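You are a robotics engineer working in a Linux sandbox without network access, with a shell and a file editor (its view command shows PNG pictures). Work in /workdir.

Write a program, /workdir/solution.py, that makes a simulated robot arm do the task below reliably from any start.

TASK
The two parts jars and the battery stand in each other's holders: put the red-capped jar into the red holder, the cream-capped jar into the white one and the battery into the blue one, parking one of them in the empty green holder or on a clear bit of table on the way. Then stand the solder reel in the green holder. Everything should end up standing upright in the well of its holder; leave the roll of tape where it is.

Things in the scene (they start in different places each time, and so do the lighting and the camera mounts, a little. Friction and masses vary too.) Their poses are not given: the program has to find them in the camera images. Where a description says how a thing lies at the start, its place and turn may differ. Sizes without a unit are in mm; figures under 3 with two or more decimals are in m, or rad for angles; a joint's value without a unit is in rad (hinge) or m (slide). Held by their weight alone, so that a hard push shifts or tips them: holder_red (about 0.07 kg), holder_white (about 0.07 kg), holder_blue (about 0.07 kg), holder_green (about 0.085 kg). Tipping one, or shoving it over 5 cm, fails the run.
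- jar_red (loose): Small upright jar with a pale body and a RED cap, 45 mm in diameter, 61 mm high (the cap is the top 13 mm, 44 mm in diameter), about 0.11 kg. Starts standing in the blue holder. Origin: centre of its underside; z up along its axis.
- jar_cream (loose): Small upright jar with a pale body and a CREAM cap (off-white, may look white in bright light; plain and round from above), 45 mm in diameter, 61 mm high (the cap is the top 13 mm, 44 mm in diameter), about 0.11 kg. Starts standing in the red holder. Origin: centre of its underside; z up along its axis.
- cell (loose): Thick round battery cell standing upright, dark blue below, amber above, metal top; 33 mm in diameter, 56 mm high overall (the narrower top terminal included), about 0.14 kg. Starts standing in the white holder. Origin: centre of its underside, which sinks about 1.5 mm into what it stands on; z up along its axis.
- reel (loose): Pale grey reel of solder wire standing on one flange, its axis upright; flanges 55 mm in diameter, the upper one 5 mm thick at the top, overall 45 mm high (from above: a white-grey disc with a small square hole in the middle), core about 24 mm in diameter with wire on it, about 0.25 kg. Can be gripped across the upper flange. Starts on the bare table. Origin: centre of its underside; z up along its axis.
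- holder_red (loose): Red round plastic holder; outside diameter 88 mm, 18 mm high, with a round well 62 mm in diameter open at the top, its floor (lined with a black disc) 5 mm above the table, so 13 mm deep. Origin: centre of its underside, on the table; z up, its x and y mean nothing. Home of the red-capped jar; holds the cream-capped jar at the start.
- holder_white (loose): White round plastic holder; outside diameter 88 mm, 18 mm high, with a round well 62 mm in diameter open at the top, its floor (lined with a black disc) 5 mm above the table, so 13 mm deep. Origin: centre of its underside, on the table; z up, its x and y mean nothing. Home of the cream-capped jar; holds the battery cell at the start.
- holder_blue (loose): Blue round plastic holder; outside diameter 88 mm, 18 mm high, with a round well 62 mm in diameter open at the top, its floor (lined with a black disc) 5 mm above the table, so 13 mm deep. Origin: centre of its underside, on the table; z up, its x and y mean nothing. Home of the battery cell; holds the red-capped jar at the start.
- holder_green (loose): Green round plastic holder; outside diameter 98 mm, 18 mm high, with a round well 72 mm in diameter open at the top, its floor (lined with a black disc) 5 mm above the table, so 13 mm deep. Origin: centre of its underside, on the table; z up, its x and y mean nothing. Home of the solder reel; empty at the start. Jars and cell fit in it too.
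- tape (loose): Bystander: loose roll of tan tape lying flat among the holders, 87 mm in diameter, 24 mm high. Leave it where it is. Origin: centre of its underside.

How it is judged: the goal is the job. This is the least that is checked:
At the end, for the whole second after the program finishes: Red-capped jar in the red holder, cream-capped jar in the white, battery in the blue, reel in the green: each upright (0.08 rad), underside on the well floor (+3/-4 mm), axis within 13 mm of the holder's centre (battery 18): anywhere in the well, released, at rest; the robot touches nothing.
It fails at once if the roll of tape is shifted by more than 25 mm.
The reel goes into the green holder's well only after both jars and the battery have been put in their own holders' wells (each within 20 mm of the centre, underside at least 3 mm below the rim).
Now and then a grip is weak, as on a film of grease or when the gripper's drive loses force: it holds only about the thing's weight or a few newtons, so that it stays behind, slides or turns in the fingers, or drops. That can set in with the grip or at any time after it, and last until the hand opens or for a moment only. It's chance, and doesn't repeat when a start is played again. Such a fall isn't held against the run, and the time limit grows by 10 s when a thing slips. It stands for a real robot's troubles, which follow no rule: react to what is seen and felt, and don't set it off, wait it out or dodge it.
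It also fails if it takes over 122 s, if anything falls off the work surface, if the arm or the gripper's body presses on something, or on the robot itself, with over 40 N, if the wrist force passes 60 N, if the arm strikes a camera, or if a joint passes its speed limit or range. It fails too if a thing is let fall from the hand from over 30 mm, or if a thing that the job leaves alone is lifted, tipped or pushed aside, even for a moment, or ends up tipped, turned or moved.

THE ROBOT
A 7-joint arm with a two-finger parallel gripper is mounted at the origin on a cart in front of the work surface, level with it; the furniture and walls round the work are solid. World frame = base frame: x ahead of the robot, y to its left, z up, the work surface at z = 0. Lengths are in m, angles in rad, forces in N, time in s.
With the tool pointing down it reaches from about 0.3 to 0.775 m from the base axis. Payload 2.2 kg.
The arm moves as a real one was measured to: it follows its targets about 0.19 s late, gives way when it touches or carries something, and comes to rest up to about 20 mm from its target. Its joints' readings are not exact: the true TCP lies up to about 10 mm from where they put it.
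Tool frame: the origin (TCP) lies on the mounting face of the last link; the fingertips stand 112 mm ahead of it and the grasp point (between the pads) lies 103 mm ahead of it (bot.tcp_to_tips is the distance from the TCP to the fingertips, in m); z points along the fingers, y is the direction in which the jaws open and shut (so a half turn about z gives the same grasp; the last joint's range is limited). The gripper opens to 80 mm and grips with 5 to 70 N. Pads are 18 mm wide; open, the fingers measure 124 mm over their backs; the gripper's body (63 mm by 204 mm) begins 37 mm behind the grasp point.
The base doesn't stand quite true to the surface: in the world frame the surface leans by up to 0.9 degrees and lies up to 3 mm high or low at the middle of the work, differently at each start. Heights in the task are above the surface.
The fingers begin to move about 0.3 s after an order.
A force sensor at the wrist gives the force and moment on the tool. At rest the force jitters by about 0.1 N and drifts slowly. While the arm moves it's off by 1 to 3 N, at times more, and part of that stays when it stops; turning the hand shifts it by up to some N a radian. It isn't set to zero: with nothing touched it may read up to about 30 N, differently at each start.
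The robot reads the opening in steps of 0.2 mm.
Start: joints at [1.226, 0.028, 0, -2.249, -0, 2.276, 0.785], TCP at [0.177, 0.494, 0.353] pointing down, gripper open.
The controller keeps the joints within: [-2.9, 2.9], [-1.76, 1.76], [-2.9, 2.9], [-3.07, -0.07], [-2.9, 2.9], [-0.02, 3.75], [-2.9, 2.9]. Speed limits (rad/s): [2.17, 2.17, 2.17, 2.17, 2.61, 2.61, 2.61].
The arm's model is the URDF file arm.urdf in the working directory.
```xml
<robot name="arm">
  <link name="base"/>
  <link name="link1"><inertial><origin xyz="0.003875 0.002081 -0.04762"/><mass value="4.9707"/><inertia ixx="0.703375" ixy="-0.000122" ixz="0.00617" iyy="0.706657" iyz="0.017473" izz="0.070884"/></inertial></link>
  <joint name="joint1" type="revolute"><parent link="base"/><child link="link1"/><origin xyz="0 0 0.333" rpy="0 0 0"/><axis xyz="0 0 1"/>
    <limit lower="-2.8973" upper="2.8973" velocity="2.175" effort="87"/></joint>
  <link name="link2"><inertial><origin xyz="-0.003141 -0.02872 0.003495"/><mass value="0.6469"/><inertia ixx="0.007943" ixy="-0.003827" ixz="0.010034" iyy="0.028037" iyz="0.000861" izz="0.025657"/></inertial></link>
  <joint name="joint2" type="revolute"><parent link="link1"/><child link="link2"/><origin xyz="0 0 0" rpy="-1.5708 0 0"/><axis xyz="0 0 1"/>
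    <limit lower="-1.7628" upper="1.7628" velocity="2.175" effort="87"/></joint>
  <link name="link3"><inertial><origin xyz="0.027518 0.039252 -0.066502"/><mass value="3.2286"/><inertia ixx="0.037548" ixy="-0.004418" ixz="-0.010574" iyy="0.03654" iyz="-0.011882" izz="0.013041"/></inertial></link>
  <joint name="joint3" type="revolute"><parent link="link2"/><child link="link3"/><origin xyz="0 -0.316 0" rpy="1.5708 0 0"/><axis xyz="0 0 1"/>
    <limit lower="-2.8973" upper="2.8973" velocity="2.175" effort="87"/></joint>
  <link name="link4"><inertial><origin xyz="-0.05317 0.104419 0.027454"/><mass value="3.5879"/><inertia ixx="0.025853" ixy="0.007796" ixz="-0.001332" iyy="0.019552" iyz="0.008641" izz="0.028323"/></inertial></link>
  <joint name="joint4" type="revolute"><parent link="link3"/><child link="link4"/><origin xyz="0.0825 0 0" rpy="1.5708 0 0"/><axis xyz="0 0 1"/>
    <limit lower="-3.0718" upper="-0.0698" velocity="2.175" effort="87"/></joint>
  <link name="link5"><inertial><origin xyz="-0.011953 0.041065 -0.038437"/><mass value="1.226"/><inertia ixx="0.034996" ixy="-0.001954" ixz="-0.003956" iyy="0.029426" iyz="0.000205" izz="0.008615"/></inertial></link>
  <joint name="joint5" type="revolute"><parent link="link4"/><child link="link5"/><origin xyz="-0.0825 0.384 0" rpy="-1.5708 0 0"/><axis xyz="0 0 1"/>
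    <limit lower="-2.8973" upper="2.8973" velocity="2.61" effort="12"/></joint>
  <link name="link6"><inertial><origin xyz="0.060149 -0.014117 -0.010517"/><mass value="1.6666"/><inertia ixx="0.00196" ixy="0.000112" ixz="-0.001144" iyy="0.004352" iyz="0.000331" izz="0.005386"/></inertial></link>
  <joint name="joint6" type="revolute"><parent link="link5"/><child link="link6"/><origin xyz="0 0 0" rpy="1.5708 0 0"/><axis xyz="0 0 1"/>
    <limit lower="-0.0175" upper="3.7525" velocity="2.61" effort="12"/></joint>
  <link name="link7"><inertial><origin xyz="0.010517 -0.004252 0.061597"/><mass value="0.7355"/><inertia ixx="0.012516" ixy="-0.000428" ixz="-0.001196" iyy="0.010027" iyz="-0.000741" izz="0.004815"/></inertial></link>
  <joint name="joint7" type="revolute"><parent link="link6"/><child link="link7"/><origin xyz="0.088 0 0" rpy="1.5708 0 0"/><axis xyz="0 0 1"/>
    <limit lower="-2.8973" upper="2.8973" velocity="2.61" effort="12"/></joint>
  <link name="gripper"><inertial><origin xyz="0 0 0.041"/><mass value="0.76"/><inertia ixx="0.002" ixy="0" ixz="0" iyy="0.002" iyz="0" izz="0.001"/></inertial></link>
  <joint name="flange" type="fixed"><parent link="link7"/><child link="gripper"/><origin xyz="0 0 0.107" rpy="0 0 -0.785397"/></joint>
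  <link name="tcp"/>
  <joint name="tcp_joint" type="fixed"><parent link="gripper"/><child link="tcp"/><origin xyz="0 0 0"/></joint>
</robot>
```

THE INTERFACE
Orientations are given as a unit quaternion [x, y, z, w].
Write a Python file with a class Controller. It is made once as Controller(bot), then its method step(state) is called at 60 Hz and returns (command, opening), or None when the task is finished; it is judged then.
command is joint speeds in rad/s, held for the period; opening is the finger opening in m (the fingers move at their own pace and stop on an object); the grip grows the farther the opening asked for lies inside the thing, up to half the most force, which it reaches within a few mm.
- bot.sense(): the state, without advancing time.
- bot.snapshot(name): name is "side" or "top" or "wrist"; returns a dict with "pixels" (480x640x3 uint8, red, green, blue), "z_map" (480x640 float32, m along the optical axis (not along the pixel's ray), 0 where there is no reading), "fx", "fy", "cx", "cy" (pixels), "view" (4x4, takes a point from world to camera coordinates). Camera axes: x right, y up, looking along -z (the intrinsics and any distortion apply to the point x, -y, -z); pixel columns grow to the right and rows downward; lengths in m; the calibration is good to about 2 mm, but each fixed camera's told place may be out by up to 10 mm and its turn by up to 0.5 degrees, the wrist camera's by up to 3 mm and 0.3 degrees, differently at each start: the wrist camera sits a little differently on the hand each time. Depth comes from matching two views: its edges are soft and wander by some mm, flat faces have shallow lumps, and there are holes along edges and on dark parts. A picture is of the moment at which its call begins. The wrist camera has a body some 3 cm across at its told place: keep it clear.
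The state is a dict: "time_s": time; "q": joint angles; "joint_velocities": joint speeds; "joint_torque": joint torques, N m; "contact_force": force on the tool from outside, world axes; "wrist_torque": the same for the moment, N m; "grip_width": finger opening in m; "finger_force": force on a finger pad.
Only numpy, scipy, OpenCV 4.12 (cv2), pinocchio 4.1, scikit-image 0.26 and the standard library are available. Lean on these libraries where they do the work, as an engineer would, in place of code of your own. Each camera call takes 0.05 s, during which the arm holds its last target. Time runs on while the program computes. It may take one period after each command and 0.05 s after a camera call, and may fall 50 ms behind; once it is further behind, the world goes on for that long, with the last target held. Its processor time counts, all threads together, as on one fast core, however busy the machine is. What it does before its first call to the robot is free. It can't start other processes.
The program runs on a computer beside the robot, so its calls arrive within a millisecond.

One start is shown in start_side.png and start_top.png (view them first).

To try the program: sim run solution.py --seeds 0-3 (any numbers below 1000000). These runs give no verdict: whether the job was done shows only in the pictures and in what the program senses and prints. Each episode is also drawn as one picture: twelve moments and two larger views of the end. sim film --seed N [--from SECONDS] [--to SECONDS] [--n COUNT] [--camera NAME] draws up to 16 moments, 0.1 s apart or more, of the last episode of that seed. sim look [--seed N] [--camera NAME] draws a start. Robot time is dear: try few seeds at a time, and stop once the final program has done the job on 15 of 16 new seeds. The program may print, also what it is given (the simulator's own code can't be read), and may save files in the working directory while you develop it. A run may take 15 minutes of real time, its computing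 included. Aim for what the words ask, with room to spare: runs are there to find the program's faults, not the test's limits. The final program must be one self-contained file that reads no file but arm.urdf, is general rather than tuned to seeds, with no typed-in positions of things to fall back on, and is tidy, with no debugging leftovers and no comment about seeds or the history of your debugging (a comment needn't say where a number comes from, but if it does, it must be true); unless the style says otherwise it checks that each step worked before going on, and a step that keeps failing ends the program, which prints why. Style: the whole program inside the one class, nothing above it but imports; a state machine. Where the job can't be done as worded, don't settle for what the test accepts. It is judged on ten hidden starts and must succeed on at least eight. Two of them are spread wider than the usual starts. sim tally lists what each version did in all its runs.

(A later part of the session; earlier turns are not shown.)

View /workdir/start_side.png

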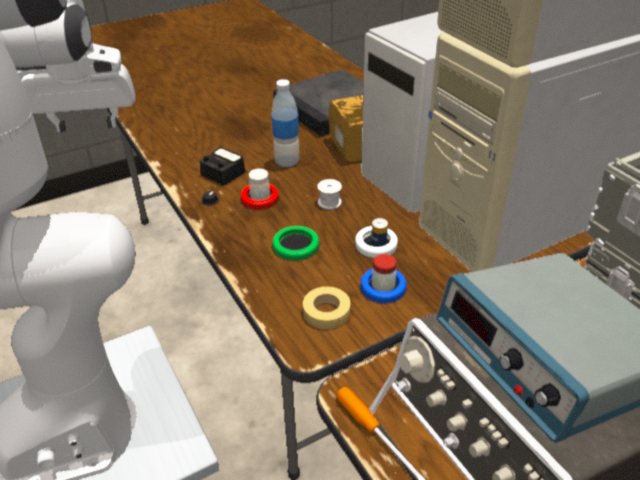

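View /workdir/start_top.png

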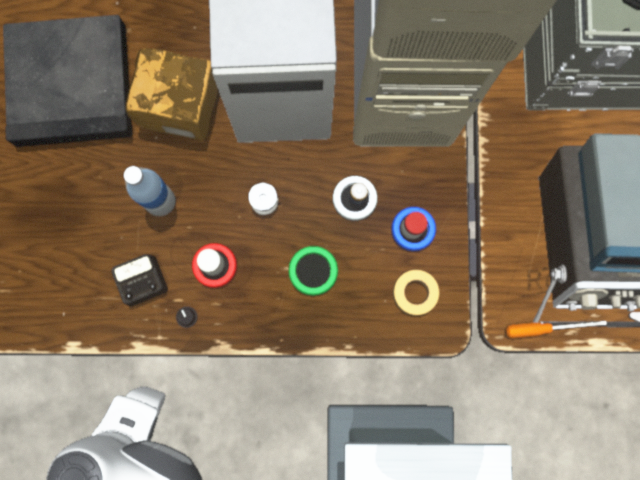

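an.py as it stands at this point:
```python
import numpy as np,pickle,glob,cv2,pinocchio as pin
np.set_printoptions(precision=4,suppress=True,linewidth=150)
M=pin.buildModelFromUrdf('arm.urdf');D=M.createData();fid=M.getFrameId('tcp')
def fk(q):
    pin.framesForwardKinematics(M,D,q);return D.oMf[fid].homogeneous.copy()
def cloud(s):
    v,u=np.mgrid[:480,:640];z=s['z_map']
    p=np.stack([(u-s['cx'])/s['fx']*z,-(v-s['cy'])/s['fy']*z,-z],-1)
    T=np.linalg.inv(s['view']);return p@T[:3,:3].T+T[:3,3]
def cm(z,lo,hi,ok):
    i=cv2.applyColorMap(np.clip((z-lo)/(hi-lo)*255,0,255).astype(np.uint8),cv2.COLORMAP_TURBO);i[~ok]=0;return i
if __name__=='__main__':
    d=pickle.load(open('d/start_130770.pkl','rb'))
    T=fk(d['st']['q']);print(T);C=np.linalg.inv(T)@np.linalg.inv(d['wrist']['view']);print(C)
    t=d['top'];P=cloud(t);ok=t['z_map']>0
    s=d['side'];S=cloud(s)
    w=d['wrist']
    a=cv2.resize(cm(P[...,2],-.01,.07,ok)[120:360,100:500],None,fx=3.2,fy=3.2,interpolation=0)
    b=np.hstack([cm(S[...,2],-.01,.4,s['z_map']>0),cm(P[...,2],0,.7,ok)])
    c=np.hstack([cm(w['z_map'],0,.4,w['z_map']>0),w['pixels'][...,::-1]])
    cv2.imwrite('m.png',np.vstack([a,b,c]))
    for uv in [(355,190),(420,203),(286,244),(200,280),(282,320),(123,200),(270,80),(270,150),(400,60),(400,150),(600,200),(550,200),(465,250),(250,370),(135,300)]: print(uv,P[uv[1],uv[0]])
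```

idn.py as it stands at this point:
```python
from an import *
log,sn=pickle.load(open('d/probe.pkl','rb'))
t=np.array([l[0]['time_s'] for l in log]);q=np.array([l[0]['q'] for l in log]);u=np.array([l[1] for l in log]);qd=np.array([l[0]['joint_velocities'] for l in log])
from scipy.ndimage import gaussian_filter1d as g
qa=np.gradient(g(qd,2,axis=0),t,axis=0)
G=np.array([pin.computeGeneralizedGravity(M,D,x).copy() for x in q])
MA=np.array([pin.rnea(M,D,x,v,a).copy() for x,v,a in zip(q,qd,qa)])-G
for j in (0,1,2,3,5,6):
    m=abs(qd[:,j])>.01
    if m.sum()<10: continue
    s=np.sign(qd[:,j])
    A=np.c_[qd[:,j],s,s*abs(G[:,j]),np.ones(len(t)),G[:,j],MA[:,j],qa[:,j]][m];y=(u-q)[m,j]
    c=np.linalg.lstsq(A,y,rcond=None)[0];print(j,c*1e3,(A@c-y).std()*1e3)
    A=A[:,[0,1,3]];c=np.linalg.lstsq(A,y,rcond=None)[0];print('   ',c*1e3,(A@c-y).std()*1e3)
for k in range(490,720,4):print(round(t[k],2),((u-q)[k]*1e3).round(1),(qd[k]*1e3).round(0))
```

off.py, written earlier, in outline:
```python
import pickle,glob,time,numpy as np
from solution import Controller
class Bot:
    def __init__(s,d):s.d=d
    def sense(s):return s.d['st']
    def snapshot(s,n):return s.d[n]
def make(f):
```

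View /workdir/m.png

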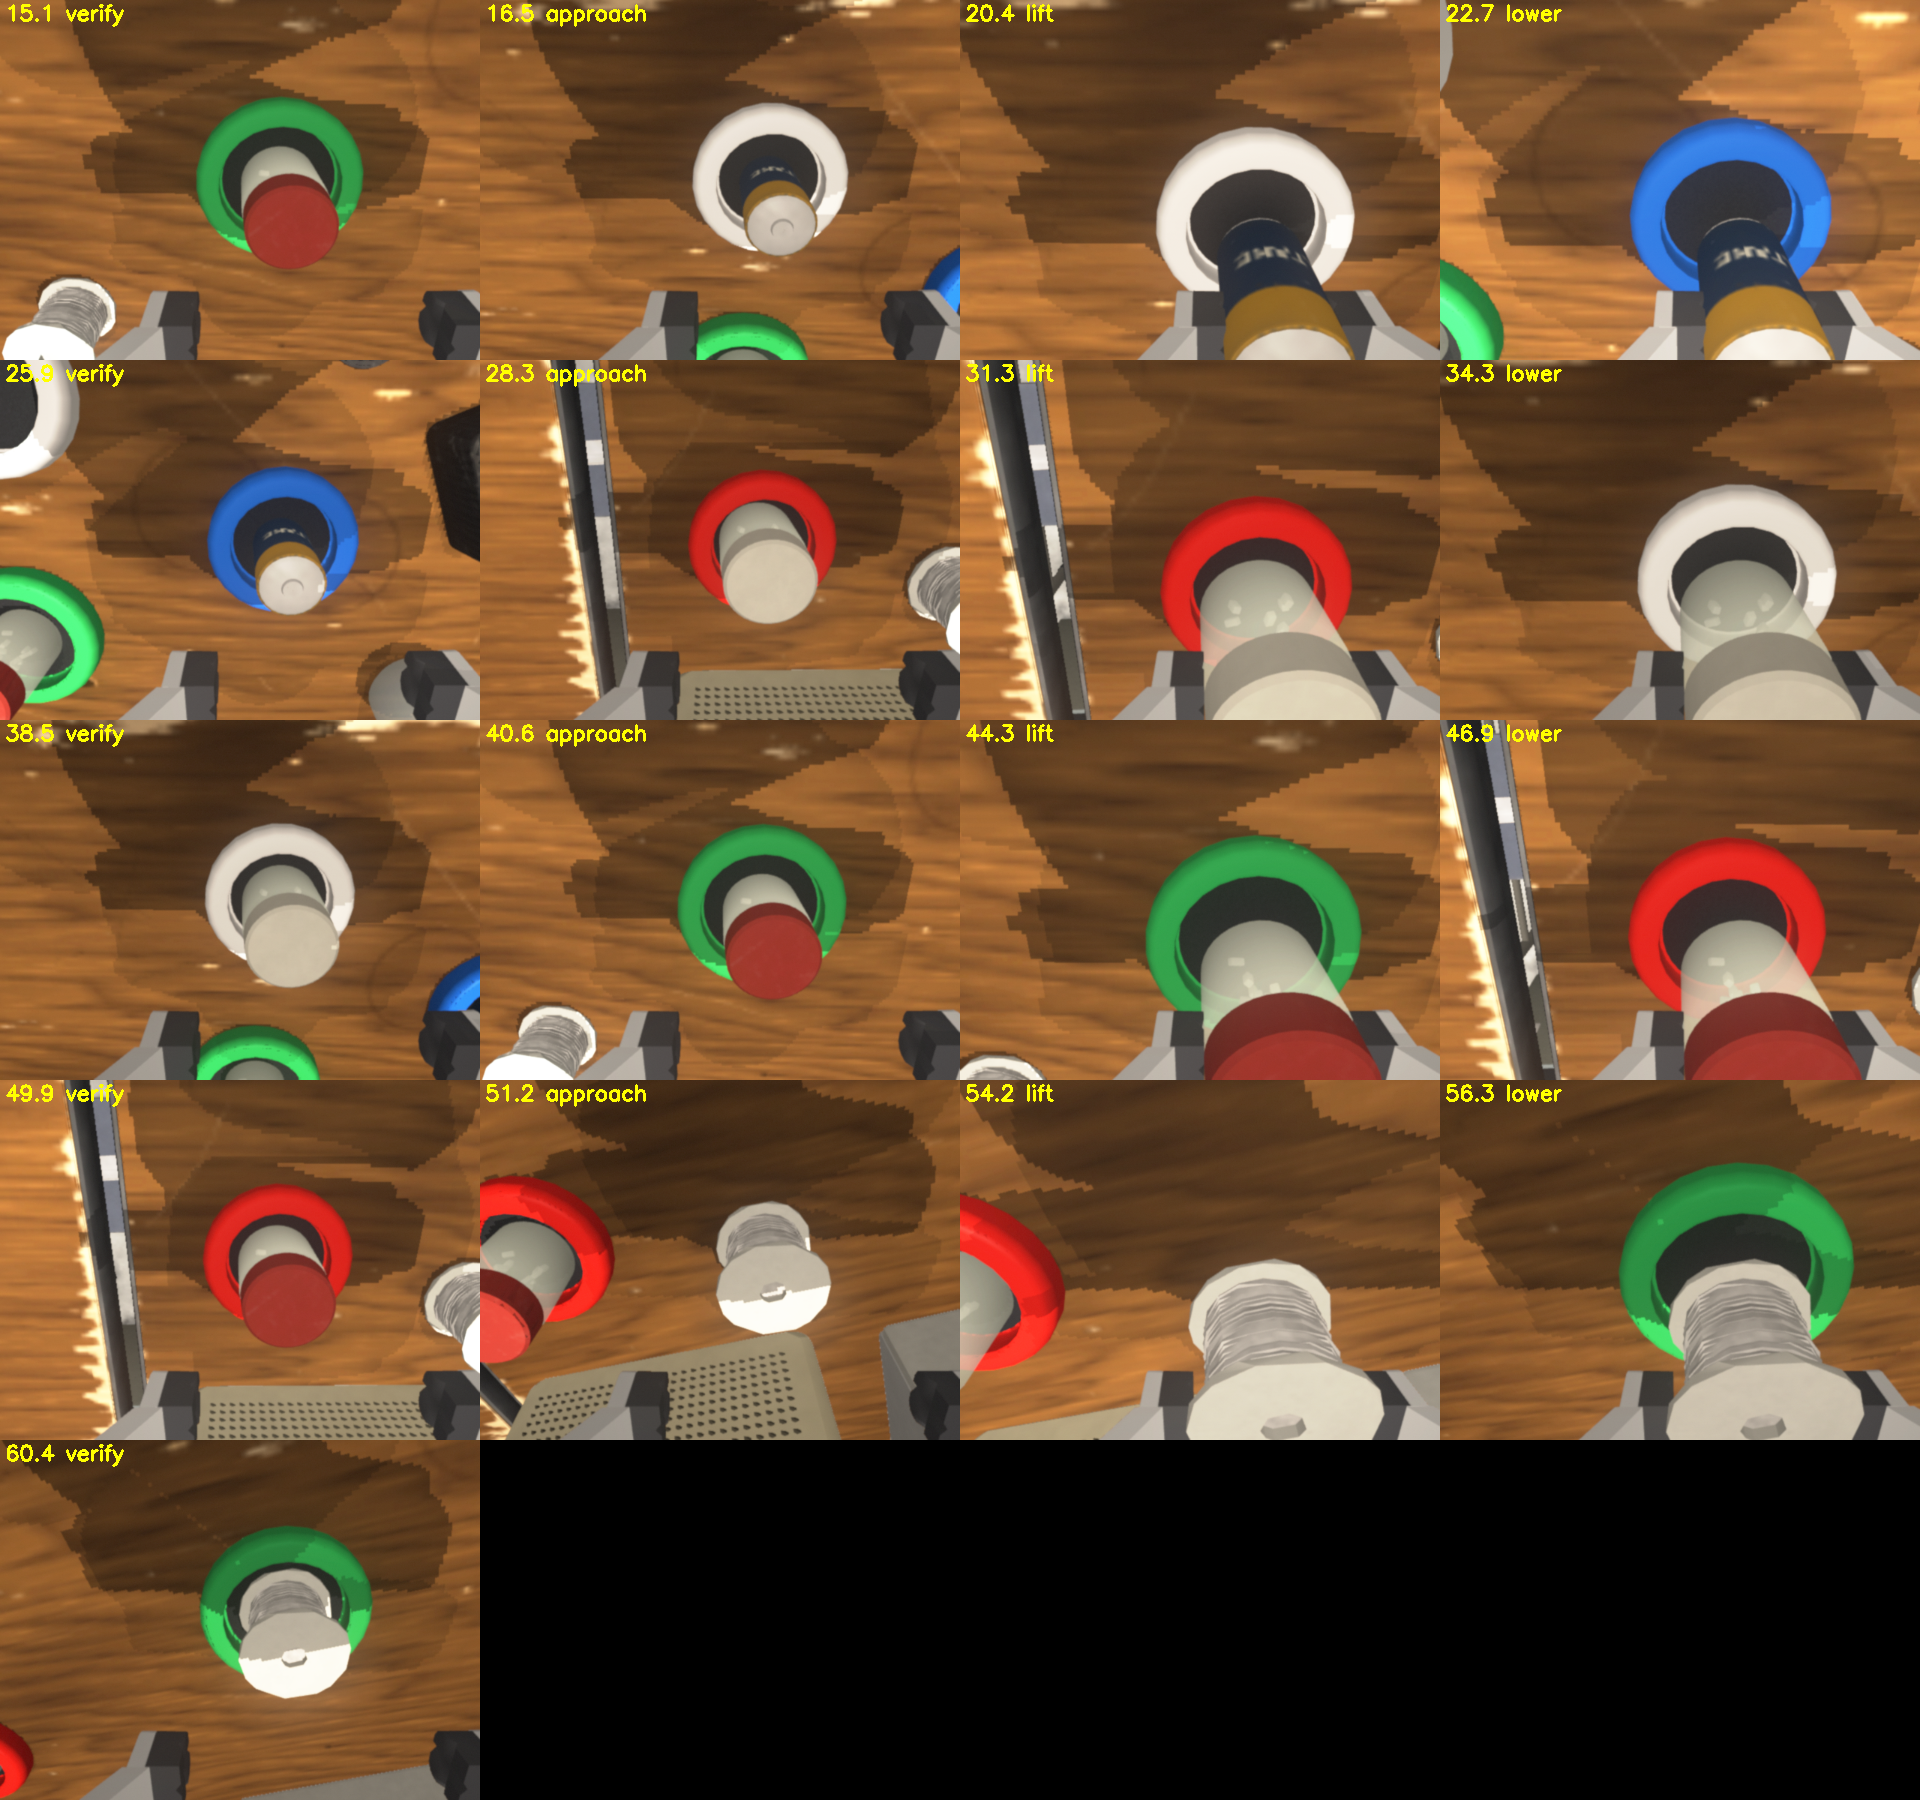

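```bash
cd /workdir; cat > idn.py <<'E'
from an import *
import sys
log,shots,fits=pickle.load(open(f'd/run_{sys.argv[1]}.pkl','rb'))
t=np.array([l[0]['time_s'] for l in log]);q=np.array([l[0]['q'] for l in log]);u=np.array([l[3] for l in log]);qd=np.array([l[0]['joint_velocities'] for l in log])
tt=np.arange(0,t[-1],1/60);k=np.searchsorted(t,tt+1e-4)-1;U=u[k.clip(0)]
f=lambda x,j,d=0:np.interp(tt+d,t,x[:,j])
for j in range(7):
    R=[]
    for lead in np.arange(0,.26,.017):
        v=f(qd,j,lead);m=(abs(v)>.015)&(abs(f(qd,j))>.015)
        A=np.c_[v,np.sign(v),np.ones(len(tt))][m];y=(U[:,j]-f(q,j))[m]
        c=np.linalg.lstsq(A,y,rcond=None)[0];R.append(((A@c-y).std(),lead,*c,m.sum()))
    print(j,np.array(min(R)))
E
python idn.py 130770
cat > off2.py <<'E'
from off import *
c,b=make('d/start_130770.pkl')
log,shots,fits=pickle.load(open('d/run_130770.pkl','rb'))
c.map_shift=np.array([.018,-.008]);c.table=np.array([.012,-.007,-.002])
for t,s,n,d,items,held,thing in shots:
    if s not in('approach','verify'):continue
    c.items=items;c.thing=thing;b.d['wrist']=d;v=c.look('wrist')
    p=c.own_points(v,thing);p=p[c.obstacle_clearance(p)>-.004];p=p[(p[:,2]>.025)&(p[:,2]<.09)];p=p[np.unique(np.rint(p/.003),axis=0,return_index=True)[1]]
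    dd=abs(c.surface_distance(thing,items[thing],p))
    print(t,thing,c.find_thing(v),len(p),(dd<.003).sum(),p[dd>.006].mean(0),p[dd>.006].std(0))
E
python off2.py
```

```text
0 [  0.0055   0.119    0.198    0.0103  -0.0001 934.    ]
1 [   0.007     0.136     0.2602    0.0188   -0.0156 1510.    ]
2 [  0.0061   0.136    0.2453   0.0118  -0.0012 174.    ]
3 [   0.0103    0.119     0.2721    0.0204   -0.009  1437.    ]
4 [  0.002    0.068    0.1539   0.0206  -0.0033 164.    ]
5 [   0.0088    0.119     0.1814    0.0257   -0.0013 1355.    ]
6 [  0.0044   0.102    0.1956   0.0236   0.0039 938.    ]
5.0667 jar_red True 417 268 [nan nan nan] [nan nan nan]
15.05 jar_red True 525 482 [0.664  0.133  0.0324] [0.0031 0.0054 0.0064]
16.4833 cell True 285 184 [nan nan nan] [nan nan nan]
25.8667 cell True 281 279 [0.4476 0.5141 0.0339] [0.0002 0.0005 0.0014]
28.2833 jar_cream True 455 341 [0.666  0.1064 0.0291] [0.0016 0.0019 0.0039]
38.4667 jar_cream True 443 443 [nan nan nan] [nan nan nan]
40.6 jar_red True 521 486 [0.6635 0.1327 0.0338] [0.0031 0.0056 0.0078]
49.9 jar_red True 480 461 [0.666  0.106  0.0314] [0.002  0.0026 0.005 ]
51.2167 reel True 460 300 [0.8041 0.1854 0.0428] [0.008  0.0004 0.0118]
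60.3667 reel True 418 407 [nan nan nan] [nan nan nan]
/workdir/off2.py:10: RuntimeWarning: Mean of empty slice.
  print(t,thing,c.find_thing(v),len(p),(dd<.003).sum(),p[dd>.006].mean(0),p[dd>.006].std(0))
numpy/_core/_methods.py:136: RuntimeWarning: invalid value encountered in divide
  ret = um.true_divide(
numpy/_core/_methods.py:222: RuntimeWarning: Degrees of freedom <= 0 for slice
  ret = _var(a, axis=axis, dtype=dtype, out=out, ddof=ddof,
numpy/_core/_methods.py:180: RuntimeWarning: invalid value encountered in divide
  arrmean = um.true_divide(arrmean, div, out=arrmean,
numpy/_core/_methods.py:211: RuntimeWarning: invalid value encountered in divide
  ret = um.true_divide(
```

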